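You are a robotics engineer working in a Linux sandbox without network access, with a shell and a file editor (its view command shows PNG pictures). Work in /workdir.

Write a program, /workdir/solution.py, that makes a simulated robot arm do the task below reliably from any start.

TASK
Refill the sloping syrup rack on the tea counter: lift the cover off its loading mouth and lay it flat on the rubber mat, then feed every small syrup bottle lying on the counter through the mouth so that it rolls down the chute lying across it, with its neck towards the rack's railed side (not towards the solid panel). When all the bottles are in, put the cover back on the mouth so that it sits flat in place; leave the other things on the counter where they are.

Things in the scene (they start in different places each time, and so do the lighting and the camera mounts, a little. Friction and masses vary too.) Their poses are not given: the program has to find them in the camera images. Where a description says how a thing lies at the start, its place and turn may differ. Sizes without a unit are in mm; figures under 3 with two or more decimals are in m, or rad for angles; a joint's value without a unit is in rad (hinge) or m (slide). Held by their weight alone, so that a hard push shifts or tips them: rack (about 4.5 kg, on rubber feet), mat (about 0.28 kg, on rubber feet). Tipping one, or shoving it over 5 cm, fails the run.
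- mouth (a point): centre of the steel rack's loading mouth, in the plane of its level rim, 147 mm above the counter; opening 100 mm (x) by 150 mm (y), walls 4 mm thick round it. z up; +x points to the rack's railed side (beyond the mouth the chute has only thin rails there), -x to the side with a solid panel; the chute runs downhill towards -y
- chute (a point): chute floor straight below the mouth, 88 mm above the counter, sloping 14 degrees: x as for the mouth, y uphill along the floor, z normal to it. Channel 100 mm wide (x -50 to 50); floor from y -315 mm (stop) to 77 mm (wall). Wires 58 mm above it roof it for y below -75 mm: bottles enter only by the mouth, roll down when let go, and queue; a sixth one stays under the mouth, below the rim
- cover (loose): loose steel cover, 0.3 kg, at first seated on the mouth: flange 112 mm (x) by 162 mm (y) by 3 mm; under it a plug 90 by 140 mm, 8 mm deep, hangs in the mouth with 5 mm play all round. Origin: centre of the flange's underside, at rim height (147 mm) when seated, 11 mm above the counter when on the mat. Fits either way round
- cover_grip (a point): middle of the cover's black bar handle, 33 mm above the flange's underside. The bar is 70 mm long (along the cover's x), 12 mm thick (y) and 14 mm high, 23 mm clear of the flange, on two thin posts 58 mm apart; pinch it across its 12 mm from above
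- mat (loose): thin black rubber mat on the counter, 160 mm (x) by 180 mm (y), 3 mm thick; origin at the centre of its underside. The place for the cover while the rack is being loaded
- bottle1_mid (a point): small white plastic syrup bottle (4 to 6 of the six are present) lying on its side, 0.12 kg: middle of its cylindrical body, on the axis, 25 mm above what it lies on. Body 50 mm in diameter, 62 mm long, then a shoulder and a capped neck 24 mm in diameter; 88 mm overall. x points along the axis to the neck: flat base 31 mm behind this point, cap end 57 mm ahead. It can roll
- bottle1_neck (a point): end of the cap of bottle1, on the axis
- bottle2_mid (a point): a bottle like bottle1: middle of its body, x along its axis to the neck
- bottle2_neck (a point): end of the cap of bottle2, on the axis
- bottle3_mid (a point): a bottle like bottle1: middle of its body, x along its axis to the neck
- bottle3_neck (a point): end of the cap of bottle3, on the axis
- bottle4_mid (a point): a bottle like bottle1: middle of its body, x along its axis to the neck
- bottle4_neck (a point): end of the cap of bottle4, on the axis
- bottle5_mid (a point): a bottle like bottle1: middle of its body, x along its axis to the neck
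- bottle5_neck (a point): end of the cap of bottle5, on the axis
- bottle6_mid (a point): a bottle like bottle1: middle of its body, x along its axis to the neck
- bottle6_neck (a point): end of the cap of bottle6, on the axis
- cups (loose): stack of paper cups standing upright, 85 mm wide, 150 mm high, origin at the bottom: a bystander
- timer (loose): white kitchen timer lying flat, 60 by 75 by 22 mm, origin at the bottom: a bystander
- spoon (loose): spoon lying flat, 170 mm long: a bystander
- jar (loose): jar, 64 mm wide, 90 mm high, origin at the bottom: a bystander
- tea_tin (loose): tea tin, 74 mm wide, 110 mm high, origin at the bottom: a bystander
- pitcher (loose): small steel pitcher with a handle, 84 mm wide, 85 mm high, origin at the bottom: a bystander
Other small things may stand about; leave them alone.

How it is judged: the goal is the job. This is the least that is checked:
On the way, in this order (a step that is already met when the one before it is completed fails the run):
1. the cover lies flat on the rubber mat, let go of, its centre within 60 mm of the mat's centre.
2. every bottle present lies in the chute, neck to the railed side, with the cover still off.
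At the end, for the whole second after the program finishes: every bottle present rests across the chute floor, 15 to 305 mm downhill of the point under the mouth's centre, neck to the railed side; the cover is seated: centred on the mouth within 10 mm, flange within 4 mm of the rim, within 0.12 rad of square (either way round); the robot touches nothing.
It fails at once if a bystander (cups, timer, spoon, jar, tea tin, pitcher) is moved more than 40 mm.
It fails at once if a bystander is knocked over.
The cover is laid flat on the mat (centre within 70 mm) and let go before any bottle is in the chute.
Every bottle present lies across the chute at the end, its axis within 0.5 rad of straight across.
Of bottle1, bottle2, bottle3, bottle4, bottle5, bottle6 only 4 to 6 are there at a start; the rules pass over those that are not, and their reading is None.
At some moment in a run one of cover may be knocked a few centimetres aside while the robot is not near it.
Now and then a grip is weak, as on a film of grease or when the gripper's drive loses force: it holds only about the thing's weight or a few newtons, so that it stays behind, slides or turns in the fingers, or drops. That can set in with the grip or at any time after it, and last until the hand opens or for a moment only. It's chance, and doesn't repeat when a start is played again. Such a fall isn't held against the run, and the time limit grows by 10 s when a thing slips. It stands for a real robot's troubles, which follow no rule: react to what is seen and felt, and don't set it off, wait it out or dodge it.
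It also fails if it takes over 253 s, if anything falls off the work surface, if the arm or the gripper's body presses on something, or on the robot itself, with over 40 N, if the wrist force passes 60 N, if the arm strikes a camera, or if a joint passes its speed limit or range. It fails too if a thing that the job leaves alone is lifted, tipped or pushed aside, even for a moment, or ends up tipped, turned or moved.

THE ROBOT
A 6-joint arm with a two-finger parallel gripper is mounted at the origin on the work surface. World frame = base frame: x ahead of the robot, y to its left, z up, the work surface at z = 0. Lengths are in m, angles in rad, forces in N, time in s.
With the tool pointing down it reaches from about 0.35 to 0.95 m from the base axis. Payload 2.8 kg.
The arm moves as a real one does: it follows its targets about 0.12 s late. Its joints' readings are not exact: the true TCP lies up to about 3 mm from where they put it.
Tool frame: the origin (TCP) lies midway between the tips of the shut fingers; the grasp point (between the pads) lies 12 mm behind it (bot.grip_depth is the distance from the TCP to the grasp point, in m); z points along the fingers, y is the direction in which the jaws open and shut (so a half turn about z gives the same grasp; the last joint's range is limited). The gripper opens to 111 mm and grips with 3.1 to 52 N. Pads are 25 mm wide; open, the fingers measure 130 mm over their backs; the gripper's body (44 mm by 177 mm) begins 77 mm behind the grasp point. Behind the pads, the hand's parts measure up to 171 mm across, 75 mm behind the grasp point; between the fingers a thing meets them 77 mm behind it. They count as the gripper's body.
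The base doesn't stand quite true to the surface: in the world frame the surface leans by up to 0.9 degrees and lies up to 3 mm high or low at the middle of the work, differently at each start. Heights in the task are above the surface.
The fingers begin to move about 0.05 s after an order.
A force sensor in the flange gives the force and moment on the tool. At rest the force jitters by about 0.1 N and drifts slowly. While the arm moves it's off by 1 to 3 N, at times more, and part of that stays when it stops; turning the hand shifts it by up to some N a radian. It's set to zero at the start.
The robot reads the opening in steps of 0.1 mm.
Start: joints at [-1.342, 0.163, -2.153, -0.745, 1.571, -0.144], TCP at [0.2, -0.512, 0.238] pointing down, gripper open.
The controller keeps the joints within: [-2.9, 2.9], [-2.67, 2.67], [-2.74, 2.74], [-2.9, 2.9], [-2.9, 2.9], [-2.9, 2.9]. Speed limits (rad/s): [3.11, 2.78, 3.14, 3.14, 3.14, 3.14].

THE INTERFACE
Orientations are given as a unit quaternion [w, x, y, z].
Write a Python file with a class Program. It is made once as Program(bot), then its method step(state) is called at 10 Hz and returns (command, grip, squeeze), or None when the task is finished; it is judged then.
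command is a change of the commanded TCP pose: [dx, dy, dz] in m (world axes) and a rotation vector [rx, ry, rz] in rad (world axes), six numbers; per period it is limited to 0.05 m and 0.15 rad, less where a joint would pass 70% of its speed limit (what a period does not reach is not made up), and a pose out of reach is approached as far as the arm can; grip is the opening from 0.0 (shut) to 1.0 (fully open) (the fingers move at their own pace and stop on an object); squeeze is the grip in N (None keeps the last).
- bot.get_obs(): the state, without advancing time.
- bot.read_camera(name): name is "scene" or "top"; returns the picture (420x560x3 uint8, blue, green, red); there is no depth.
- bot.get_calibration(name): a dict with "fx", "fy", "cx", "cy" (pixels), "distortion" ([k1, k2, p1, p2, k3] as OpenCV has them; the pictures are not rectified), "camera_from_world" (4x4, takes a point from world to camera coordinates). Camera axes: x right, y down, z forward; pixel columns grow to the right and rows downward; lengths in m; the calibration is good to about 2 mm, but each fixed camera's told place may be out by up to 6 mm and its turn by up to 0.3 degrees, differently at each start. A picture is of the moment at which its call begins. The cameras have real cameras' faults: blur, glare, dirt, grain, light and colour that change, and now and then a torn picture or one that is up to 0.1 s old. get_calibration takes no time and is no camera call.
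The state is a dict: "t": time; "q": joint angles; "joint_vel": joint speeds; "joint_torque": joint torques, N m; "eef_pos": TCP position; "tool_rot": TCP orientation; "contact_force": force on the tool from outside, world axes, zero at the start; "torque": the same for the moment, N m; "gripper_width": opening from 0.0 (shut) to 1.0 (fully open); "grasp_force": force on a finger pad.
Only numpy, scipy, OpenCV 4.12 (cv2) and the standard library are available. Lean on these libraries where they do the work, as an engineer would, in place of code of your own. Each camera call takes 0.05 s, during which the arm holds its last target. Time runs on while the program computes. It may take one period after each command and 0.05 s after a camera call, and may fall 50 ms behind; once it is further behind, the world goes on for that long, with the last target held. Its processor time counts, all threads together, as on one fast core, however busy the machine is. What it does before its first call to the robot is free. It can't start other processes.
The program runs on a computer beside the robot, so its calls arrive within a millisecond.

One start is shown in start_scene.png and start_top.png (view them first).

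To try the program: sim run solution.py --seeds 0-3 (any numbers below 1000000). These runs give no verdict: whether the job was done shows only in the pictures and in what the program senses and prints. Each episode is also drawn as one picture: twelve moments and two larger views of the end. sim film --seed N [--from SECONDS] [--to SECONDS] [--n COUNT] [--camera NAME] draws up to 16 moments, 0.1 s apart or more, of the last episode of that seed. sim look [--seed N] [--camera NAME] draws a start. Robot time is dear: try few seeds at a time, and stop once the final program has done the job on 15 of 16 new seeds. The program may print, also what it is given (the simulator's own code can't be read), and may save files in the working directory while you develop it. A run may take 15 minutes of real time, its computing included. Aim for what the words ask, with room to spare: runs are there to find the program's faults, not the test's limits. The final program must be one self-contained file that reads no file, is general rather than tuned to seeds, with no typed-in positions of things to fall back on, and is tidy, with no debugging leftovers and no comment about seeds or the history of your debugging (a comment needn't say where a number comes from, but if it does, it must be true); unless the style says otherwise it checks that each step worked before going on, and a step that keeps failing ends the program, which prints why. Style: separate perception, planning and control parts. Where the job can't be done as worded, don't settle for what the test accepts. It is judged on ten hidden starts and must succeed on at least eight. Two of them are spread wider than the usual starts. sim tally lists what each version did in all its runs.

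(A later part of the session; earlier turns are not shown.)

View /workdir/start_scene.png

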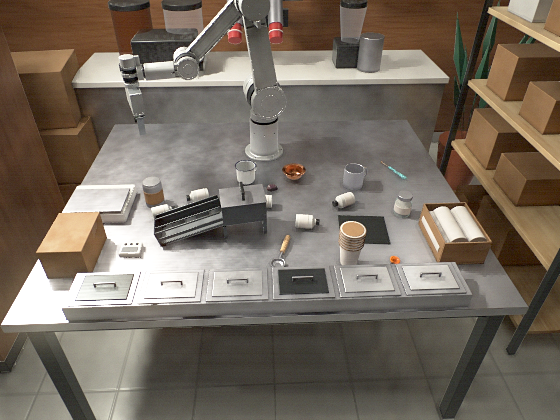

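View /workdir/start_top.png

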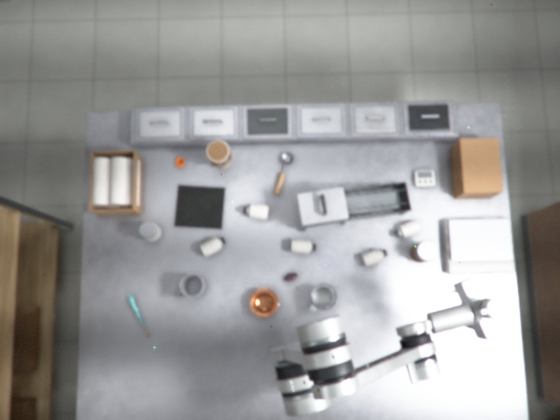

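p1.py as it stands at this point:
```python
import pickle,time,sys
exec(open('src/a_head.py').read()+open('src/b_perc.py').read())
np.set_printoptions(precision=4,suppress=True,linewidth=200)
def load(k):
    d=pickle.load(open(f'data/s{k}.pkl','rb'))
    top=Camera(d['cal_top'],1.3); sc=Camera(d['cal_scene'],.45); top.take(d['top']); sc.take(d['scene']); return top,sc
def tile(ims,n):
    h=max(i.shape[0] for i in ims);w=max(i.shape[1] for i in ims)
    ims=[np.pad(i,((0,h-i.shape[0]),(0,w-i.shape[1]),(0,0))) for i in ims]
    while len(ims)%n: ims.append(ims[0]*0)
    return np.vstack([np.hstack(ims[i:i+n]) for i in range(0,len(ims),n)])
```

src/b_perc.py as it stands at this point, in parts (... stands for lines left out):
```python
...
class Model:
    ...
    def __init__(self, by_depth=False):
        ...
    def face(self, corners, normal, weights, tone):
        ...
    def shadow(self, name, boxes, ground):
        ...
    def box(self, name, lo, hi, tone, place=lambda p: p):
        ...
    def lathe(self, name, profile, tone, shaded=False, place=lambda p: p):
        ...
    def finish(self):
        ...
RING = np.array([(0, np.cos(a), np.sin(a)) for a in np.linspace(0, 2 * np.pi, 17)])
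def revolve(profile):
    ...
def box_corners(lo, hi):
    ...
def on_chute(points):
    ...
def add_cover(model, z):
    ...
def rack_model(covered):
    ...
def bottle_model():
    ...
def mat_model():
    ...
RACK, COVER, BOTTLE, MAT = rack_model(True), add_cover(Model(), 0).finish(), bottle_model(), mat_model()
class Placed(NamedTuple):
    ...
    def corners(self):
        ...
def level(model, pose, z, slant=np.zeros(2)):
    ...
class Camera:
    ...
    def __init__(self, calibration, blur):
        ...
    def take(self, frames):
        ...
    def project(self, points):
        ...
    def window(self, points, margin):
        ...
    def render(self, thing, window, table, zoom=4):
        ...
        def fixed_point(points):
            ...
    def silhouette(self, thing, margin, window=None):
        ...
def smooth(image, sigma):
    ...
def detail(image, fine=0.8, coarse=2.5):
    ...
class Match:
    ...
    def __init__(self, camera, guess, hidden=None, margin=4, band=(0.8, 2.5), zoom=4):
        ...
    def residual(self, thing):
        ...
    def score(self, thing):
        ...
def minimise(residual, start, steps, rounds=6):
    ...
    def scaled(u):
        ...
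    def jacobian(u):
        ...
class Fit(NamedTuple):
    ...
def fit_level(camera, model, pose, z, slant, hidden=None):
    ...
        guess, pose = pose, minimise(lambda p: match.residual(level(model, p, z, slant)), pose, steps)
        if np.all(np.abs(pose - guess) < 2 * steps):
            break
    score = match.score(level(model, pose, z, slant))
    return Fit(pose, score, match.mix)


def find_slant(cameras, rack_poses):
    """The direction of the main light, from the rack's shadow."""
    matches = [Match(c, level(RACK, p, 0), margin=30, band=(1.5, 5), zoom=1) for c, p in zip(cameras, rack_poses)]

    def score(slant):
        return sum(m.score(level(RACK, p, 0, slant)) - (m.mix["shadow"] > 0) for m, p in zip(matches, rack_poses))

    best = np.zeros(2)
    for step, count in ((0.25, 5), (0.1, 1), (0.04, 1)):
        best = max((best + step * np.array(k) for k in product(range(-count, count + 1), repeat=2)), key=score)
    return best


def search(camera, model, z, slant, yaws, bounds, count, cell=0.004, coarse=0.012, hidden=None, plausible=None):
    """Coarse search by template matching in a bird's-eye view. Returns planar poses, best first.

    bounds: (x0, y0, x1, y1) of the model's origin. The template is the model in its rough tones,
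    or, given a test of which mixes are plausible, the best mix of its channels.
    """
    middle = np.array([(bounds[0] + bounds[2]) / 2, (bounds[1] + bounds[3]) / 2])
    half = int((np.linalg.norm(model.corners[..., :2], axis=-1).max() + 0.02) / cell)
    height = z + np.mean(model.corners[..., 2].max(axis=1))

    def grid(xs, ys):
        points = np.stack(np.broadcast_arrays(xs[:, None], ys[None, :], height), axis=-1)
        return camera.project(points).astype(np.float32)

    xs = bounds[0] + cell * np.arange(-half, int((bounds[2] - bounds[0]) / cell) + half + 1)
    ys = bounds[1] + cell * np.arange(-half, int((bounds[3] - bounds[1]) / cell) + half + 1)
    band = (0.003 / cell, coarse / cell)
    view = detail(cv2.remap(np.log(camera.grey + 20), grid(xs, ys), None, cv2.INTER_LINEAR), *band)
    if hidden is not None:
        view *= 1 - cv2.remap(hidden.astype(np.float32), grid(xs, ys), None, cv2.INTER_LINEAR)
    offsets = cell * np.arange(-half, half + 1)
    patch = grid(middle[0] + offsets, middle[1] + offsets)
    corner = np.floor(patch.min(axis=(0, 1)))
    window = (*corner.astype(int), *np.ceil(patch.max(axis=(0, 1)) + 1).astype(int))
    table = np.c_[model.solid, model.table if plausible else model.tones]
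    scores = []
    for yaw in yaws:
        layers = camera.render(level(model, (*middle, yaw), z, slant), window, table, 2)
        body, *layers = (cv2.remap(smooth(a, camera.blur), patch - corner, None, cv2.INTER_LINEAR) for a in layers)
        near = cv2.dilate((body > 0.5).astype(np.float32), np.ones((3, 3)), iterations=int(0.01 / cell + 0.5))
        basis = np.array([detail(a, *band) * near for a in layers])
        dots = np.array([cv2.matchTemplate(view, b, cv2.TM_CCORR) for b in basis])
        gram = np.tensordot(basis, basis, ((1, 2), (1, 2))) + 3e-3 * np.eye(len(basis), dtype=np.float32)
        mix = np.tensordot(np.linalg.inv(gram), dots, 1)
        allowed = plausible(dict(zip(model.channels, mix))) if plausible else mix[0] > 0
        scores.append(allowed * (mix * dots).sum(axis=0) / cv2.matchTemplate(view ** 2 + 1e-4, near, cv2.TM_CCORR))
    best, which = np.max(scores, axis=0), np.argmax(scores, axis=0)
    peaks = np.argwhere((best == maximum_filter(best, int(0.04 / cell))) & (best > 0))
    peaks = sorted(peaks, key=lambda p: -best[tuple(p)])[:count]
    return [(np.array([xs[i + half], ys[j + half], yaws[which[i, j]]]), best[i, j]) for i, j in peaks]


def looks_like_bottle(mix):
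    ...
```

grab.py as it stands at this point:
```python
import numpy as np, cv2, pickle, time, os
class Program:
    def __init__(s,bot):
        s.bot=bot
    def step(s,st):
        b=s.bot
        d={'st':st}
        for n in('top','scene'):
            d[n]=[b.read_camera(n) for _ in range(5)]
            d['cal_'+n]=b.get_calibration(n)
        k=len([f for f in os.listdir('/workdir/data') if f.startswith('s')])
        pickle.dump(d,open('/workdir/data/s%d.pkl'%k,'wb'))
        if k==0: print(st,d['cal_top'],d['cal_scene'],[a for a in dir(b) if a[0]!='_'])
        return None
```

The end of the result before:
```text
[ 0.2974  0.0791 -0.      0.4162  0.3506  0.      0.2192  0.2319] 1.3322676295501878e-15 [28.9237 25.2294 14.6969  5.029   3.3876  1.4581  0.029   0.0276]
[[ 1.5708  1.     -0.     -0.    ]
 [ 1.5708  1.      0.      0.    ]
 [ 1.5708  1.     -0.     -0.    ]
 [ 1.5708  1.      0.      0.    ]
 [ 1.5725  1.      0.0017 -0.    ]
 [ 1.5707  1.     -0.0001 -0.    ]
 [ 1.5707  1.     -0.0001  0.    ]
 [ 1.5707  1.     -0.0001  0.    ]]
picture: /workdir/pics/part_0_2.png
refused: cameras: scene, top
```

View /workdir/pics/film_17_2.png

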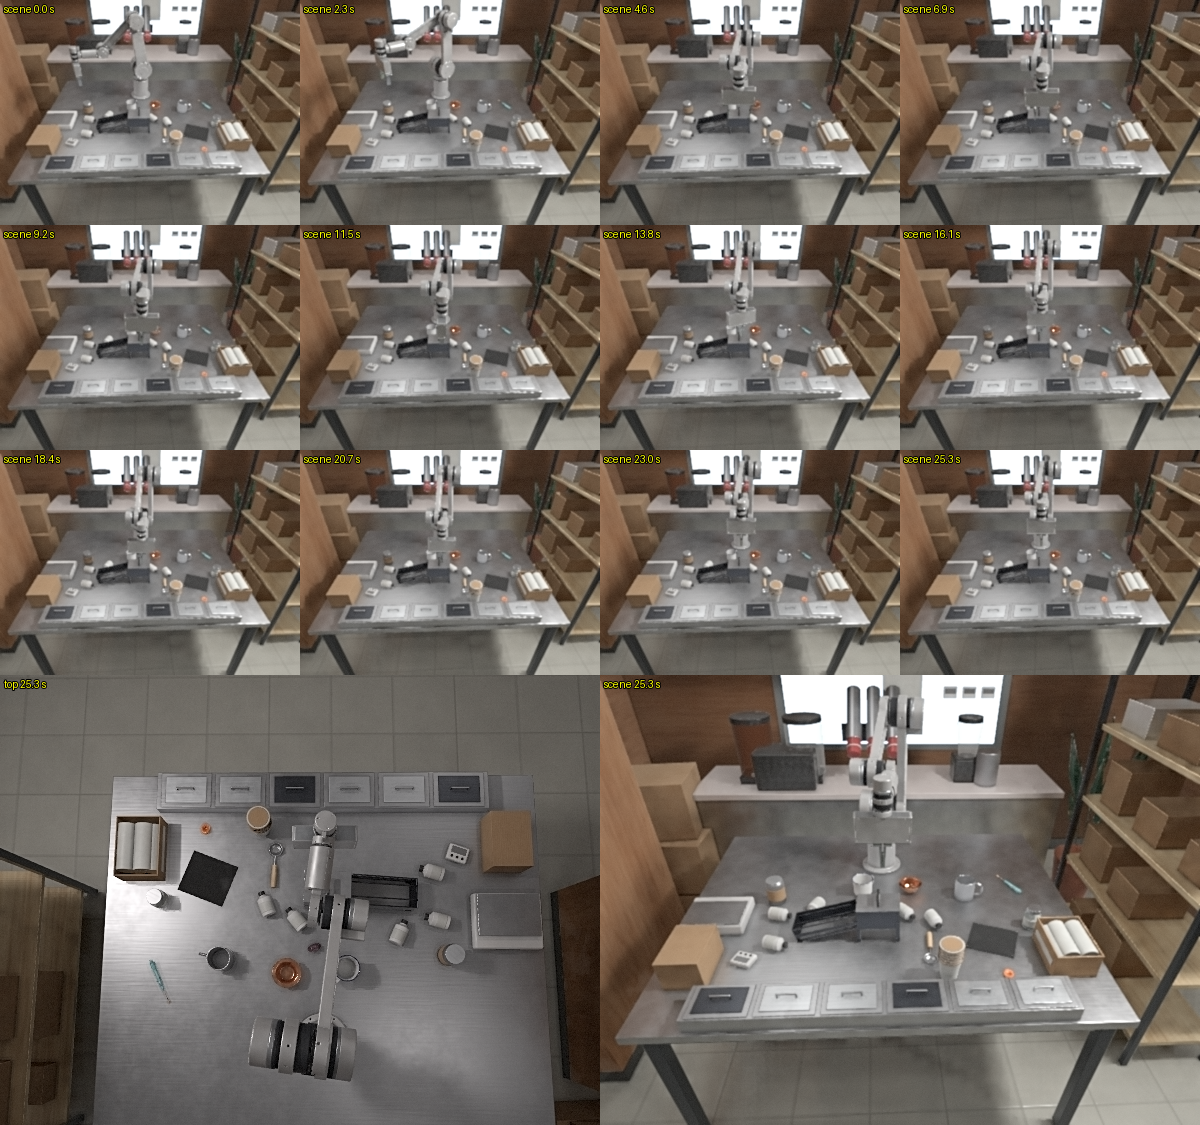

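```bash
cd /workdir; python3 - <<'E'
s=open('src/b_perc.py').read()
a=s.index('def find_slant'); b=s.index('def search')
s=s[:a]+'''def find_slant(cameras, racks):
    """The direction of the main light, from the outline of the rack's shadow in both pictures."""
    views = []
    for camera, rack in zip(cameras, racks):
        left, top, right, bottom = window = camera.window(rack.corners, 45)
        seen = detail(np.log(camera.grey[top:bottom, left:right] + 20), 1.2, 4)
        outside = ~camera.silhouette(rack, 5, window)
        views.append((camera, rack, window, outside, np.clip(seen, -0.04, 0.04)[outside]))
    table = np.array([["shadow" in w] for w in RACK.weights], np.float32)

    def score(slant):
        agreement, energy = 0, 1
        for camera, rack, window, outside, seen in views:
            shadow = detail(camera.render(rack._replace(slant=slant), window, table, 1)[0], 1.5, 4)[outside]
            agreement, energy = agreement - shadow @ seen, energy + shadow @ shadow
        return agreement / np.sqrt(energy)

    best = np.zeros(2)
    for step, count in ((0.15, 8), (0.05, 2)):
        best = max((best + step * np.array(k) for k in product(range(-count, count + 1), repeat=2)), key=score)
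    return best


'''+s[b:]
open('src/b_perc.py','w').write(s)
E
cat > src/d_ctrl.py <<'E'
# ----------------------------------------------------------------------------- control

class Arm:
    """Motions of the hand. Each one is a generator that yields one command a period.

    A hand pose is [x, y, z, lean about x, lean about y, yaw]; see hand_rotation.
    """

    def __init__(self, state):
        self.state = state
        self.pose = self.measured(0.0)
        self.opening, self.squeeze = MAX_OPENING, LIGHT_SQUEEZE

    def measured(self, near_yaw):
        rotation = Rotation.from_quat(self.state["tool_rot"], scalar_first=True)
        return hand_pose(self.state["eef_pos"], rotation.as_matrix(), near_yaw)

    @property
    def position(self):
        return np.array(self.state["eef_pos"])

    @property
    def width(self):
        return self.state["gripper_width"] * MAX_OPENING

    @property
    def wrench(self):
        return np.r_[self.state["contact_force"], self.state["torque"]]

    def send(self, pose):
        change = Rotation.from_matrix(hand_rotation(pose) @ hand_rotation(self.pose).T).as_rotvec()
        command = np.r_[pose[:3] - self.pose[:3], change]
        self.pose = np.array(pose)
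        yield command, self.opening / MAX_OPENING, self.squeeze

    def wait(self, seconds):
        """Hold still; returns the mean wrench over the later half of the time."""
        readings = []
        for _ in range(round(seconds / PERIOD)):
            yield from self.send(self.pose)
            readings.append(self.wrench)
        return np.mean(readings[len(readings) // 2:], axis=0)

    def follow(self, waypoints, speed=FREE_SPEED, stop=None):
        """Run through the waypoints. Returns False if stop() ended the motion early."""
        for pose in trajectory([self.pose, *waypoints], speed):
            yield from self.send(pose)
            if stop and stop():
                return False
        return True

    def settle(self):
        """Let the arm catch up, and make up for any part of the commands that it dropped."""
        goal = self.pose
        for _ in range(3):
            yield from self.wait(0.3)
            actual = self.measured(goal[5])
            if np.linalg.norm((actual - goal)[:3]) < 0.005 and np.abs(actual - goal)[3:].max() < 0.015:
                return
            self.pose = actual
            yield from self.follow([goal], 0.1)
        raise Failure("the arm does not reach its target")

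    def feel(self, goal, speed, limit=3.0):
        """Move straight to the goal until something pushes back.

        Returns None if it got there, else the place and the wrench of the contact.
        """
        zero = yield from self.wait(0.2)
        direction = goal[:3] - self.pose[:3]
        direction = direction / np.linalg.norm(direction)
        for pose in [*trajectory([self.pose, goal], speed), goal, goal, goal]:
            yield from self.send(pose)
            felt = self.wrench - zero
            if -felt[:3] @ direction > limit or np.linalg.norm(felt[:3]) > 2.5 * limit:
                place = self.position
                lag = (self.pose[:3] - place) @ direction
                yield from self.send(shifted(self.pose, -direction * lag))
                return Contact(place, felt)
        return None

    def fingers(self, opening, squeeze=None):
        """Move the fingers and wait until they stand still; returns the opening."""
        self.opening, self.squeeze = opening, squeeze or self.squeeze
        yield from self.wait(0.2)
        for _ in range(30):
            before = self.width
            yield from self.wait(PERIOD)
            if abs(self.width - before) < 0.0004:
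                break
        return self.width


class Contact(NamedTuple):
    place: np.ndarray
    wrench: np.ndarray


E
cat > src/c0.py <<'E'
LIGHT_SQUEEZE, FREE_SPEED = 3.1, 0.35
def hand_rotation(pose):
    """Pointing down with the tool's x axis at the yaw, then leant about a level axis."""
    return Rotation.from_rotvec([pose[3], pose[4], 0]).as_matrix() @ turn(pose[5]) @ np.diag([1, -1, -1])


def hand_pose(position, rotation, near_yaw):
    axis = np.cross([0, 0, -1], rotation[:, 2])
    lean = axis / np.sinc(np.arccos(np.clip(-rotation[2, 2], -1, 1)) / np.pi)
    upright = Rotation.from_rotvec(-lean).apply(rotation[:, 0])
    return np.r_[position, lean[:2], near_yaw + wrap(np.arctan2(upright[1], upright[0]) - near_yaw)]


def upright(position, yaw):
    return np.r_[position, 0, 0, yaw]


def shifted(pose, offset):
    return pose + np.r_[offset, 0, 0, 0]


def trajectory(waypoints, speed, turn_rate=1.1):
    """One pose a period along the waypoints, with the corners and the ends rounded off."""
    waypoints = np.array(waypoints)
    steps = np.diff(waypoints, axis=0)
    times = np.maximum(np.linalg.norm(steps[:, :3], axis=1) / speed, np.linalg.norm(steps[:, 3:], axis=1) / turn_rate)
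    times = np.r_[0, np.cumsum(times + 1e-6)] / PERIOD
    blend = 1 if speed < 0.05 else 3 if speed < 0.2 else 4
    ticks = np.arange(2 - blend, np.ceil(times[-1]) + blend)
    return np.array([np.convolve(np.interp(ticks, times, column), np.ones(blend) / blend, "valid")
                     for column in waypoints.T]).T
E
cat > src/t2.py <<'E'
import pickle,os
np.set_printoptions(precision=4,suppress=True,linewidth=200)
class Program:
    def __init__(s,bot):
        s.bot=bot; s.arm=Arm(bot.get_obs()); s.g=s.run(); s.log=[]; s.d={}; s.tag=''
    def step(s,st):
        s.arm.state=st; s.log.append((st,s.arm.pose.copy(),s.arm.opening,s.tag))
        c=next(s.g,None)
        if c is None:
            s.d['log']=s.log; pickle.dump(s.d,open('/workdir/data/t2_%d.pkl'%len([f for f in os.listdir('/workdir/data') if f[:3]=='t2_']),'wb'))
        return c
    def run(s):
        b=s.bot;arm=s.arm; home=arm.pose.copy()
        top=Camera(b.get_calibration('top'),1.3); sc=Camera(b.get_calibration('scene'),.45)
        def look(k):
            for n,c in(('top',top),('scene',sc)):
                f=[b.read_camera(n) for _ in range(5)]; c.take(f); s.d[k+n]=f; s.d['cal_'+n]=b.get_calibration(n)
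        look('')
        z2=np.zeros(2)
        p=search(top,RACK,0,z2,np.arange(-np.pi,np.pi,.1),(.35,-.5,.95,.5),1,cell=.008,coarse=.03)[0][0]
        p=fit_level(top,RACK,p,0,z2).pose; q=fit_level(sc,RACK,p,0,z2).pose
        sl=find_slant((top,sc),(level(RACK,p,0),level(RACK,q,0)))
        p=fit_level(top,RACK,p,0,sl).pose; q=fit_level(sc,RACK,q,0,sl).pose
        m=search(top,MAT,0,z2,np.arange(-1.57,1.57,.1),(.3,-.55,.85,.55),1,cell=.008,coarse=.03)[0][0]
        m=fit_level(top,MAT,m,0,z2).pose
        print(sl,p,q,m)
        r=p.copy(); r[:2]=.6*p[:2]+.4*q[:2]
        arm.opening=.06
        yield from arm.follow([upright([.42,-.25,.25],-.6),upright([*r[:2],.24],r[2])])
        yield from arm.follow([upright([*r[:2],.168],r[2])],.15)
        yield from arm.settle()
        s.tag='flange'
        c=yield from arm.feel(upright([*r[:2],.135],r[2]),.02); print(c)
        zr=c.place[2]-.003
        yield from arm.follow([upright([*r[:2],zr+.021],r[2])],.1)
        s.tag='close'
        w0=yield from arm.wait(.3)
        w=yield from arm.fingers(0,3.1); w1=yield from arm.wait(.3); print(w,w1-w0)
        w=yield from arm.fingers(0,25); w1=yield from arm.wait(.3); print(w,w1-w0); s.d['grasp']=arm.position
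        s.tag='carry'
        yield from arm.follow([upright([*r[:2],.23],r[2])],.1)
        yield from arm.follow([upright([*m[:2],.23],m[2]),upright([*m[:2],.05],m[2])],.25)
        s.tag='mat'
        c=yield from arm.feel(upright([*m[:2],.015],m[2]),.02); print(c); s.d['mat']=(c.place,m[2])
        yield from arm.fingers(.06)
        s.tag='go'
        T=turn(r[2]); o=np.r_[r[:2],zr]
        arm.opening=.08
        yield from arm.follow([upright([*m[:2],.22],m[2]),upright(o+T@[0,.055,.06],r[2]),upright(o+T@[0,.055,.02],r[2])])
        res=[]
        for loc,yaw in(([0,.055],0),([.03,.045],np.pi/2),([.03,-.045],np.pi/2),([-.03,-.045],np.pi/2),([-.03,.045],np.pi/2),([0,-.055],0)):
            s.tag='go'
            yield from arm.follow([upright([*arm.pose[:2],zr+.02],arm.pose[5]),upright(o+T@[*loc,.02],r[2]+yaw),upright(o+T@[*loc,-.012],r[2]+yaw)],.15)
            w0=yield from arm.wait(.5)
            s.tag='pinch'
            yield from arm.fingers(0,3.1); w1=yield from arm.wait(.3); w=arm.width
            l=T.T@(arm.position-o); ax=0 if yaw else 1; sg=np.sign(loc[ax])
            print(loc,w,l,'centre',l[ax]+sg*(w/2-MOUTH_HALF[ax]-.004),w1-w0); res.append((ax,l,l[ax]+sg*(w/2-MOUTH_HALF[ax]-.004)))
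            yield from arm.fingers(.08)
        s.d['res']=(r,zr,res,p,q,sl)
        s.tag='home'
        yield from arm.follow([shifted(arm.pose,[0,0,.1]),upright([.42,-.25,.25],-.6),home]); yield from arm.wait(.3)
        look('b')
E
cat src/a_head.py src/b_perc.py src/c0.py src/d_ctrl.py src/t2.py > t2.py; sim run t2.py --seeds 0-1
cat > v5.py <<'E'
import pickle,numpy as np,sys
np.set_printoptions(precision=4,suppress=True,linewidth=200)
d=pickle.load(open(sys.argv[1],'rb'));n=0
for st,p,g,tag in d['log']:
  if tag in sys.argv[2:] and n<150: n+=1;print(tag,'%.2f'%st['t'],(st['eef_pos']*1000).round(1),((st['eef_pos']-p[:3])*1000).round(1),st['contact_force'].round(1),st['torque'].round(3),round(st['gripper_width']*111,1),round(st['grasp_force'],1))
E
python3 v5.py data/t2_0.pkl flange close mat pinch
```

```text
seed 0: ran (39.67 s, 0.97 s of it while the program computed)
  peaks (forces smoothed over 0.04 s; joint_speed as a share of its limit): {'wrist_N': 23.16, 'joint_speed': 0.35}
  printed:
    [0.15 0.35] [ 0.6369 -0.0049 -0.0523] [ 0.6295 -0.0036 -0.0093] [ 0.572   0.3738 -0.296 ]
    Contact(place=array([ 0.6354, -0.0046,  0.1524]), wrench=array([-3.4071, -1.5631, 15.8569,  0.3421,  0.8312,  0.097 ]))
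    0.012244412400865178 [ 0.1674  0.3612 -0.8288  0.0673 -0.0284  0.0059]
    0.011956308579668349 [-0.0195  0.4841 -0.7653  0.223  -0.0433  0.0046]
    Contact(place=array([0.572 , 0.3733, 0.0407]), wrench=array([ 0.9986,  2.0872,  3.4393,  0.1283, -0.1217,  0.0348]))
    [0, 0.055] 0.05056222062004326 [-0.0001  0.0554 -0.0119] centre 0.0016698761549992641 [ 1.2583  5.9177 -6.4664  1.0816 -0.1361  0.027 ]
    [0.03, 0.045] 0.05344325883201153 [ 0.0305  0.0446 -0.0109] centre 0.003214105611861702 [ 6.8416 -0.1895 -4.0364 -0.0163 -1.1783  0.0552]
    [0.03, -0.045] 0.05589214131218457 [ 0.0301 -0.0457 -0.0118] centre 0.004032406041993654 [ 5.9574 -1.1158 -5.7958 -0.0863 -1.084   0.0508]
    [-0.03, -0.045] 0.037741600576784426 [-0.0303 -0.0453 -0.0115] centre 0.004785235610673833 [-6.4604 -0.2817  5.5883  0.0731  1.3623  0.0633]
    [-0.03, 0.045] 0.039902379235760635 [-0.0302  0.0449 -0.0114] centre 0.0038573916692090267 [-6.1079  0.9799  5.1395  0.1314  1.3324  0.0469]
    [0, -0.055] 0.041054794520547944 [-0.     -0.057  -0.0115] centre 0.0014574825430364105 [ 3.1134 -6.496  -4.518  -1.174  -0.6701  0.1203]
seed 1: stopped at 27.81 s: the force at the wrist passed 60 N (27.81 s, 1.57 s of it while the program computed)
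  peaks (forces smoothed over 0.04 s; joint_speed as a share of its limit): {'wrist_N': 60.28, 'joint_speed': 0.35}
  printed:
    [ 0.85 -0.55] [0.5219 0.1309 0.278 ] [0.5426 0.1205 0.297 ] [ 0.5637  0.3858 -0.0821]
    Contact(place=array([0.5309, 0.1263, 0.1493]), wrench=array([-1.768 , -0.6349, 12.8482,  0.3479,  0.6607,  0.0603]))
    0.012244412400865178 [ 0.5805 -0.4065  0.7615 -0.0642 -0.0466  0.0013]
    0.011956308579668349 [0.3207 0.08   2.5828 0.1748 0.0991 0.0086]
    Contact(place=array([0.5627, 0.3859, 0.0344]), wrench=array([ 0.078 ,  1.1282,  4.127 ,  0.1147, -0.074 ,  0.0103]))
    [0, 0.055] 0.04335962509012256 [-0.0002  0.0551 -0.0122] centre -0.0021827753081529663 [-0.7659  5.9131 -1.2203  1.2362  0.1313  0.0023]
    [0.03, 0.045] 0.005041816870944484 [ 0.0298  0.0447 -0.0117] centre -0.021713409872933367 [-2.0276  2.0887  0.4995  0.4838  0.4133  0.0661]
    [0.03, -0.045] 0.013252775775054074 [ 0.0302 -0.046  -0.0111] centre -0.017124691747701294 [ 6.1583  2.1732 -3.7791  0.4739 -1.1265  0.0649]
seed 0 drawn, picture: /workdir/pics/film_19_0.png
seed 1 drawn, picture: /workdir/pics/film_19_1.png
2 run
flange 4.87 [634.3  -5.1 168.6] [ 0.4 -0.7  0.6] [-9.2 -3.5 -0.1] [-0.116  0.311  0.076] 60.1 0.0
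flange 4.97 [634.2  -5.1 168.5] [ 0.2 -0.7  0.5] [-9.1 -3.2 -0.2] [-0.117  0.319  0.074] 60.1 0.0
flange 5.07 [634.2  -5.1 168.5] [ 0.2 -0.7  2.5] [-9.1 -3.5 -0.5] [-0.11   0.316  0.076] 60.1 0.0
flange 5.17 [634.6  -5.1 168.7] [ 0.6 -0.7  4.7] [-9.7 -4.2 -0. ] [-0.124  0.324  0.073] 60.1 0.0
flange 5.27 [634.6  -5.1 166.9] [ 0.6 -0.7  4.9] [-8.6 -4.   0.3] [-0.119  0.309  0.073] 60.1 0.0
flange 5.37 [634.2  -5.1 163.7] [ 0.3 -0.7  3.7] [-8.9 -3.   0.2] [-0.099  0.311  0.076] 60.1 0.0
flange 5.47 [634.   -5.1 160.8] [ 0.1 -0.7  2.8] [-9.  -3.3  0.1] [-0.115  0.301  0.07 ] 60.1 0.0
flange 5.57 [634.   -5.  158.7] [ 0.1 -0.7  2.7] [-8.9 -3.7 -0.1] [-0.115  0.298  0.069] 60.1 0.0
flange 5.67 [634.1  -5.  156.8] [ 0.1 -0.7  2.8] [-8.3 -3.4  0.3] [-0.116  0.285  0.063] 60.1 0.0
flange 5.77 [634.1  -5.1 154.8] [ 0.1 -0.7  2.8] [-8.6 -3.3 -0.1] [-0.098  0.302  0.073] 60.1 0.0
flange 5.87 [634.1  -4.9 152.8] [ 0.1 -0.5  2.8] [-8.3 -3.1  0.2] [-0.093  0.283  0.059] 60.1 0.0
flange 5.97 [635.4  -4.6 152.4] [ 1.5 -0.2  4.4] [-12.5  -4.8  15.6] [0.225 1.151 0.171] 59.9 7.7
flange 6.07 [636.3  -4.6 152.3] [ 2.4 -0.2 -0.1] [-14.6  -3.9  22.2] [0.473 1.468 0.204] 59.9 11.2
flange 6.17 [636.3  -4.6 152.3] [ 2.3 -0.2 -3.4] [-13.5  -3.7  18.2] [0.38  1.223 0.168] 59.9 9.3
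flange 6.27 [634.6  -4.4 152.5] [ 0.6  0.  -9.2] [-7.1 -4.2  4. ] [-0.058 -0.077  0.01 ] 59.9 2.5
flange 6.37 [631.2  -3.9 154. ] [ -2.7   0.5 -13.7] [-8.3 -3.4 -0.8] [-0.112  0.273  0.07 ] 60.1 0.0
flange 6.47 [630.8  -3.9 160.9] [-3.1  0.5 -9.4] [-9.8 -3.4 -0.5] [-0.111  0.323  0.076] 60.1 0.0
close 6.57 [633.   -4.2 168.8] [-0.9  0.2 -1.6] [-9.5 -3.6 -0.5] [-0.113  0.307  0.07 ] 60.1 0.0
close 6.67 [633.7  -4.3 171. ] [-0.2  0.1  0.6] [-8.9 -3.  -0.4] [-0.096  0.301  0.071] 60.1 0.0
close 6.77 [633.6  -4.2 170.9] [-0.3  0.2  0.5] [-9.  -2.9 -0.8] [-0.104  0.317  0.075] 60.1 0.0
close 6.87 [633.8  -4.3 171. ] [-0.1  0.1  0.6] [-9.2 -2.5 -0.9] [-0.09   0.32   0.075] 57.3 0.0
close 6.97 [634.   -4.3 171.1] [0.  0.1 0.8] [-9.4 -2.7 -0.7] [-0.095  0.315  0.075] 46.7 0.0
close 7.07 [634.   -4.3 171.2] [0.1 0.1 0.8] [-9.3 -2.7 -0.7] [-0.101  0.321  0.075] 34.6 0.0
close 7.17 [634.1  -4.3 171.2] [0.1 0.1 0.9] [-9.3 -2.5 -0.6] [-0.096  0.318  0.077] 22.3 0.0
close 7.27 [634.   -4.3 171.2] [0.1 0.1 0.8] [-9.2 -3.4 -1.6] [-0.185  0.303  0.087] 12.4 3.1
close 7.37 [634.   -4.3 171.2] [0.1 0.1 0.8] [-8.9 -2.4 -1.5] [-0.025  0.281  0.086] 12.2 3.1
close 7.47 [634.   -4.3 171.2] [0.1 0.1 0.8] [-8.8 -2.8 -1.3] [-0.035  0.275  0.083] 12.2 3.1
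close 7.57 [634.   -4.3 171.2] [0.1 0.1 0.8] [-8.8 -2.6 -1.2] [-0.034  0.274  0.087] 12.2 3.1
close 7.67 [634.   -4.3 171.2] [0.1 0.1 0.8] [-8.7 -2.5 -1.6] [-0.031  0.288  0.071] 12.2 3.1
close 7.77 [634.   -4.3 171.2] [0.1 0.1 0.8] [-8.8 -2.7 -1.4] [0.12  0.27  0.078] 12.0 24.9
close 7.87 [634.   -4.3 171.2] [0.1 0.1 0.8] [-8.9 -2.6 -1.4] [0.117 0.268 0.077] 12.0 24.9
close 7.97 [634.   -4.3 171.2] [0.1 0.1 0.8] [-9.  -2.6 -1.5] [0.116 0.276 0.079] 12.0 24.9
close 8.07 [634.   -4.3 171.2] [0.1 0.1 0.8] [-8.9 -2.6 -1.3] [0.116 0.264 0.091] 12.0 24.9
close 8.17 [634.   -4.3 171.2] [0.1 0.1 0.8] [-8.9 -2.6 -1.4] [0.125 0.264 0.077] 12.0 24.9
close 8.27 [634.   -4.3 171.2] [0.1 0.1 0.8] [-8.9 -2.4 -1.4] [0.121 0.268 0.078] 12.0 24.9
mat 11.77 [574.  372.8  52.9] [ 2.  -1.   2.9] [-7.5 -2.2 -3.7] [-0.051  0.286  0.047] 12.0 24.9
mat 11.87 [573.6 373.4  52.5] [ 1.6 -0.5  2.5] [-7.4 -1.8 -3.6] [-0.035  0.269  0.048] 12.0 24.9
mat 11.97 [573.2 373.9  52.6] [1.3 0.1 4.6] [-6.7 -1.6 -3.7] [-0.056  0.265  0.043] 12.0 24.9
mat 12.07 [573.3 374.2  51.8] [1.3 0.3 5.8] [-6.5 -2.1 -3.3] [-0.054  0.246  0.037] 12.0 24.9
mat 12.17 [572.8 373.7  48.5] [ 0.8 -0.1  4.5] [-7.5 -1.8 -3.9] [-0.06   0.279  0.044] 12.0 24.9
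mat 12.27 [572.2 373.4  45.1] [ 0.2 -0.4  3.1] [-8.4 -1.2 -3.4] [-0.031  0.296  0.058] 12.0 24.9
mat 12.37 [572.  373.3  42.6] [-0.  -0.5  2.6] [-7.7 -1.2 -2.5] [-0.024  0.288  0.058] 12.0 24.9
mat 12.47 [572.  373.3  40.7] [-0.  -0.5  2.7] [-6.4  0.3 -0.1] [0.094 0.147 0.082] 12.0 25.0
mat 12.57 [572.5 373.6  40.2] [ 0.5 -0.2 -0.5] [-16.3  -7.1  18.4] [-1.264  2.282  0.155] 11.8 25.0
mat 12.67 [572.5 373.6  40.1] [ 0.5 -0.2 -0.6] [-6.9 -1.3  0.3] [-0.024  0.199  0.053] 14.5 0.0
mat 12.77 [572.4 373.6  40.1] [ 0.5 -0.3 -0.6] [-6.9 -1.2 -0.1] [-0.026  0.24   0.047] 25.2 0.0
mat 12.87 [572.4 373.6  40.1] [ 0.4 -0.3 -0.6] [-6.9 -1.3 -0.2] [-0.04   0.245  0.047] 37.3 0.0
mat 12.97 [572.1 373.4  39.7] [ 0.1 -0.5 -1. ] [-6.7 -1.9  0.2] [-0.054  0.237  0.037] 49.6 0.0
mat 13.07 [571.7 373.2  39.2] [-0.3 -0.7 -1.4] [-6.3 -1.5  0.1] [-0.053  0.228  0.04 ] 58.5 0.0
mat 13.17 [571.5 373.1  39.1] [-0.5 -0.8 -1.6] [-7.  -1.4  0. ] [-0.048  0.237  0.046] 59.8 0.0
mat 13.27 [571.6 373.2  39.8] [-0.4 -0.7 -0.9] [-7.4 -2.  -0.6] [-0.074  0.252  0.047] 59.9 0.0
pinch 16.27 [636.4  50.2 136.1] [-0.4 -0.3 -1.2] [-9.  -2.8 -0.2] [-0.083  0.31   0.082] 77.4 0.0
pinch 16.37 [636.4  50.2 136.2] [-0.4 -0.3 -1.2] [-9.1 -2.7 -0.5] [-0.086  0.317  0.082] 66.7 0.0
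pinch 16.47 [636.6  50.2 137. ] [-0.2 -0.3 -0.3] [-8.6 -2.9 -0.6] [-0.1    0.288  0.07 ] 54.6 0.0
pinch 16.57 [636.7  50.9 137.4] [-0.1  0.4  0. ] [-7.5  3.2 -6.4] [0.974 0.199 0.098] 50.6 3.0
pinch 16.67 [636.7  50.9 137.4] [-0.1  0.4  0.1] [-7.5  3.3 -6.7] [0.992 0.165 0.094] 50.6 3.0
pinch 16.77 [636.7  50.9 137.4] [-0.1  0.4  0. ] [-7.7  3.2 -6.8] [0.998 0.162 0.096] 50.6 3.0
pinch 16.87 [636.7  50.9 137.4] [-0.1  0.4  0. ] [-7.6  3.5 -6.9] [0.999 0.167 0.093] 50.6 3.0
pinch 16.97 [636.7  50.9 137.4] [-0.1  0.4  0.1] [-7.7  3.2 -6.9] [0.996 0.171 0.105] 50.6 3.0
pinch 17.07 [636.8  50.8 137.5] [-0.   0.2  0.2] [-8.5 -2.4 -0.4] [-0.053  0.299  0.074] 53.3 0.0
pinch 17.17 [636.8  50.7 137.5] [-0.   0.2  0.2] [-8.6 -2.6 -0.2] [-0.083  0.294  0.073] 64.0 0.0
pinch 17.27 [636.8  50.5 137.5] [-0.  -0.1  0.2] [-8.6 -2.9 -0.5] [-0.102  0.292  0.064] 75.8 0.0
pinch 17.37 [636.8  50.3 137.8] [ 0.  -0.2  0.4] [-8.7 -3.4 -0.7] [-0.117  0.309  0.072] 79.5 0.0
pinch 17.47 [637.   50.3 138.3] [ 0.2 -0.3  0.9] [-8.9 -4.3 -0.7] [-0.147  0.312  0.066] 79.9 0.0
pinch 17.57 [637.   50.2 138.4] [ 0.2 -0.3  1.1] [-9.1 -4.  -1.4] [-0.15   0.312  0.069] 79.9 0.0
pinch 20.27 [666.5  38.4 138.2] [ 0.2 -0.6  0.8] [ -6.5 -14.6  -0.1] [-0.506  0.23   0.152] 77.4 0.0
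pinch 20.37 [666.4  38.4 138.2] [ 0.2 -0.6  0.8] [ -6.7 -15.    0.2] [-0.509  0.228  0.155] 66.7 0.0
pinch 20.47 [666.5  38.5 138.2] [ 0.2 -0.4  0.8] [  0.6 -15.5  -2.4] [-0.595 -1.183  0.209] 54.9 3.7
pinch 20.57 [666.7  38.5 138.4] [ 0.5 -0.4  1.1] [  0.3 -15.2  -3.9] [-0.518 -0.939  0.211] 53.4 3.1
pinch 20.67 [666.7  38.5 138.4] [ 0.5 -0.4  1.1] [  0.5 -15.1  -3.8] [-0.518 -0.948  0.214] 53.4 3.1
pinch 20.77 [666.7  38.5 138.4] [ 0.5 -0.4  1.1] [  0.4 -15.1  -3.7] [-0.518 -0.955  0.214] 53.4 3.1
pinch 20.87 [666.7  38.5 138.4] [ 0.5 -0.4  1.1] [  0.3 -15.1  -3.9] [-0.517 -0.953  0.205] 53.4 3.1
pinch 20.97 [666.7  38.5 138.4] [ 0.5 -0.4  1.1] [  0.4 -15.2  -3.9] [-0.522 -0.952  0.207] 53.4 3.1
pinch 21.07 [666.7  38.5 138.4] [ 0.5 -0.4  1.1] [ -5.7 -15.2   0.1] [-0.519  0.174  0.157] 56.0 0.0
pinch 21.17 [666.7  38.5 138.4] [ 0.4 -0.4  1. ] [ -6.  -15.1  -0.1] [-0.527  0.205  0.156] 66.7 0.0
pinch 21.27 [666.7  38.5 138.4] [ 0.4 -0.4  1. ] [ -5.9 -15.   -0.1] [-0.51   0.203  0.153] 77.4 0.0
pinch 21.37 [666.7  38.5 138.4] [ 0.4 -0.4  1. ] [ -6.1 -15.   -0.1] [-0.514  0.208  0.15 ] 79.7 0.0
pinch 21.47 [666.7  38.5 138.4] [ 0.4 -0.4  1.1] [ -6.2 -15.1  -0.2] [-0.5    0.21   0.159] 79.9 0.0
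pinch 23.37 [661.2 -51.5 136.1] [-0.3 -0.6 -1.3] [ -6.7 -14.9   0.4] [-0.504  0.231  0.158] 77.4 0.0
pinch 23.47 [661.3 -51.5 136.2] [-0.3 -0.6 -1.1] [ -6.8 -15.    0.1] [-0.499  0.227  0.148] 66.7 0.0
pinch 23.57 [661.5 -51.6 137.1] [-0.  -0.7 -0.2] [ -0.5 -16.1  -3.8] [-0.657 -0.893  0.204] 56.5 3.1
pinch 23.67 [661.6 -51.6 137.5] [ 0.  -0.7  0.1] [ -0.8 -16.3  -6.4] [-0.61  -0.838  0.216] 55.9 3.1
pinch 23.77 [661.6 -51.6 137.5] [ 0.  -0.7  0.2] [ -0.7 -16.2  -5.8] [-0.59  -0.864  0.218] 55.9 3.1
pinch 23.87 [661.6 -51.6 137.5] [ 0.  -0.7  0.2] [ -0.9 -16.   -5.7] [-0.599 -0.856  0.205] 55.9 3.1
pinch 23.97 [661.6 -51.6 137.5] [ 0.1 -0.7  0.2] [ -0.8 -16.1  -5.7] [-0.591 -0.856  0.212] 55.9 3.1
pinch 24.07 [661.6 -51.6 137.5] [ 0.1 -0.7  0.2] [ -0.8 -16.1  -5.6] [-0.597 -0.864  0.21 ] 55.9 3.1
pinch 24.17 [661.6 -51.6 137.6] [ 0.1 -0.7  0.2] [ -6.7 -15.7  -0.1] [-0.539  0.226  0.169] 58.6 0.0
pinch 24.27 [661.6 -51.6 137.5] [ 0.  -0.7  0.2] [ -6.7 -15.6  -0.1] [-0.536  0.216  0.165] 69.3 0.0
pinch 24.37 [661.6 -51.6 137.6] [ 0.  -0.7  0.2] [ -6.6 -15.6  -0.2] [-0.542  0.215  0.172] 78.4 0.0
pinch 24.47 [661.7 -51.6 138. ] [ 0.1 -0.7  0.6] [ -7.1 -15.7  -0.2] [-0.534  0.235  0.166] 79.8 0.0
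pinch 24.57 [661.8 -51.6 138.5] [ 0.3 -0.7  1.1] [ -7.  -14.7  -0.2] [-0.496  0.24   0.151] 79.9 0.0
pinch 26.27 [602.1 -48.2 138.4] [ 0.4 -0.4  1.1] [ -6.8 -15.2   0.3] [-0.508  0.22   0.158] 77.4 0.0
pinch 26.37 [602.1 -48.2 138.5] [ 0.5 -0.5  1.1] [ -6.5 -15.4   0.5] [-0.522  0.206  0.16 ] 66.7 0.0
pinch 26.47 [601.5 -48.1 138. ] [-0.2 -0.3  0.6] [ -6.7 -15.5   0.3] [-0.523  0.238  0.161] 54.6 0.0
pinch 26.57 [601.4 -48.1 137.9] [-0.2 -0.3  0.6] [ -7.2 -15.5   0.4] [-0.522  0.245  0.167] 42.4 0.0
pinch 26.67 [601.3 -48.1 137.9] [-0.3 -0.3  0.5] [-13.2 -15.    6.5] [-0.405  1.603  0.218] 37.7 3.1
pinch 26.77 [601.3 -48.1 137.8] [-0.4 -0.3  0.5] [-13.1 -15.4   6.2] [-0.433  1.598  0.216] 37.7 3.1
pinch 26.87 [601.3 -48.1 137.8] [-0.4 -0.3  0.5] [-13.4 -15.4   6.3] [-0.434  1.596  0.219] 37.7 3.1
pinch 26.97 [601.3 -48.1 137.8] [-0.4 -0.3  0.5] [-13.3 -15.2   6.3] [-0.432  1.602  0.213] 37.7 3.1
pinch 27.07 [601.3 -48.1 137.8] [-0.4 -0.3  0.5] [-13.3 -15.4   6.2] [-0.438  1.598  0.219] 37.7 3.1
pinch 27.17 [601.3 -48.1 137.8] [-0.3 -0.3  0.5] [ -6.9 -15.4   0.1] [-0.521  0.229  0.161] 40.5 0.0
pinch 27.27 [601.3 -48.1 137.8] [-0.3 -0.3  0.5] [ -6.9 -15.2   0.2] [-0.521  0.231  0.158] 51.1 0.0
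pinch 27.37 [601.3 -48.1 137.8] [-0.3 -0.3  0.5] [ -6.7 -15.4  -0.2] [-0.518  0.229  0.168] 63.2 0.0
pinch 27.47 [601.3 -48.1 137.8] [-0.3 -0.3  0.5] [ -6.9 -15.3   0. ] [-0.515  0.233  0.167] 75.3 0.0
pinch 27.57 [601.3 -48.  137.8] [-0.3 -0.3  0.5] [ -6.8 -15.4   0.1] [-0.52   0.238  0.16 ] 79.4 0.0
pinch 27.67 [601.3 -48.1 137.8] [-0.3 -0.3  0.5] [ -7.  -15.3  -0. ] [-0.52   0.238  0.161] 79.9 0.0
pinch 27.77 [601.3 -48.1 137.8] [-0.3 -0.3  0.5] [ -6.7 -15.2   0. ] [-0.53   0.238  0.159] 79.9 0.0
pinch 29.67 [606.   42.  136.1] [-0.4 -0.1 -1.3] [ -6.7 -15.2  -0.9] [-0.519  0.224  0.161] 77.4 0.0
pinch 29.77 [606.1  42.  136.8] [-0.2 -0.1 -0.5] [ -6.7 -14.6  -0.4] [-0.508  0.213  0.154] 66.7 0.0
pinch 29.87 [606.4  42.  137.6] [ 0.  -0.1  0.3] [ -7.  -14.6  -0.2] [-0.494  0.229  0.156] 54.6 0.0
pinch 29.97 [606.4  42.  137.9] [ 0.1 -0.1  0.6] [ -6.9 -14.2  -0.1] [-0.495  0.24   0.158] 42.4 0.0
pinch 30.07 [606.2  42.  137.9] [-0.1 -0.1  0.6] [-12.8 -14.6   5.1] [-0.395  1.56   0.209] 40.2 3.1
pinch 30.17 [606.2  42.  137.9] [-0.2 -0.1  0.6] [-12.7 -14.5   4.8] [-0.391  1.56   0.214] 39.9 3.1
pinch 30.27 [606.2  42.  137.9] [-0.2 -0.1  0.6] [-12.8 -14.4   5.1] [-0.399  1.559  0.211] 39.9 3.1
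pinch 30.37 [606.2  42.  137.9] [-0.2 -0.1  0.6] [-12.9 -14.4   5.2] [-0.391  1.556  0.21 ] 39.9 3.1
pinch 30.47 [606.1  42.  137.9] [-0.2 -0.1  0.6] [-12.7 -14.2   4.9] [-0.389  1.556  0.207] 39.9 3.1
pinch 30.57 [606.2  42.  137.9] [-0.2 -0.1  0.6] [ -6.7 -14.8  -0.2] [-0.494  0.225  0.158] 42.6 0.0
pinch 30.67 [606.2  42.  137.9] [-0.2 -0.1  0.6] [ -6.6 -14.8  -0. ] [-0.504  0.227  0.156] 53.3 0.0
pinch 30.77 [606.2  42.  137.9] [-0.2 -0.1  0.6] [ -6.7 -14.9  -0. ] [-0.5    0.225  0.152] 65.4 0.0
pinch 30.87 [606.2  42.  137.9] [-0.2 -0.1  0.6] [ -6.6 -14.8   0.2] [-0.504  0.226  0.149] 76.8 0.0
pinch 30.97 [606.2  42.  137.9] [-0.2 -0.1  0.6] [ -6.6 -14.7  -0.2] [-0.507  0.225  0.157] 79.7 0.0
pinch 31.07 [606.2  42.  137.9] [-0.2 -0.1  0.6] [ -6.6 -14.7   0.1] [-0.496  0.226  0.15 ] 79.9 0.0
pinch 33.77 [631.2 -59.7 138. ] [ 0.2 -0.4  0.6] [-8.4 -2.7 -0.4] [-0.093  0.285  0.068] 77.4 0.0
pinch 33.87 [631.2 -59.7 137.9] [ 0.1 -0.4  0.6] [-8.7 -2.7 -0.1] [-0.097  0.288  0.064] 66.7 0.0
pinch 33.97 [631.2 -59.7 137.9] [ 0.1 -0.4  0.5] [-8.8 -3.  -0.2] [-0.098  0.286  0.064] 54.6 0.0
pinch 34.07 [631.1 -60.2 137.9] [ 0.  -0.9  0.5] [-7.5 -8.  -2.5] [-1.071  0.067  0.125] 43.4 2.7
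pinch 34.17 [630.9 -61.1 137.9] [-0.1 -1.8  0.5] [-5.7 -9.2 -4.5] [-1.261 -0.353  0.19 ] 41.3 3.1
pinch 34.27 [630.9 -61.3 137.9] [-0.1 -2.   0.5] [-5.3 -9.2 -4.4] [-1.268 -0.375  0.192] 41.1 3.1
pinch 34.37 [630.9 -61.3 137.9] [-0.1 -2.   0.5] [-5.3 -9.4 -4.3] [-1.267 -0.388  0.184] 41.1 3.1
pinch 34.47 [630.9 -61.3 137.9] [-0.1 -2.   0.5] [-5.3 -9.3 -4.6] [-1.272 -0.386  0.189] 41.1 3.1
pinch 34.57 [630.9 -61.3 137.9] [-0.1 -2.   0.5] [-5.4 -9.4 -4.4] [-1.271 -0.377  0.191] 41.1 3.1
pinch 34.67 [630.9 -61.2 137.9] [-0.1 -1.9  0.5] [-8.5 -3.   0.7] [-0.119  0.295  0.066] 43.6 0.0
pinch 34.77 [630.9 -61.2 137.9] [-0.1 -1.8  0.5] [-8.7 -2.6  0.4] [-0.088  0.291  0.064] 54.3 0.0
pinch 34.87 [631.  -61.2 137.9] [-0.1 -1.9  0.5] [-8.7 -2.7  0.5] [-0.087  0.293  0.069] 66.4 0.0
pinch 34.97 [630.9 -61.2 137.9] [-0.1 -1.8  0.5] [-8.5 -2.8  0.5] [-0.09   0.289  0.068] 77.4 0.0
pinch 35.07 [631.  -61.2 137.9] [-0.1 -1.8  0.5] [-8.7 -2.8  0.5] [-0.094  0.292  0.07 ] 79.7 0.0
pinch 35.17 [630.9 -61.2 137.9] [-0.1 -1.8  0.5] [-8.8 -2.6  0.3] [-0.088  0.295  0.068] 79.9 0.0
```

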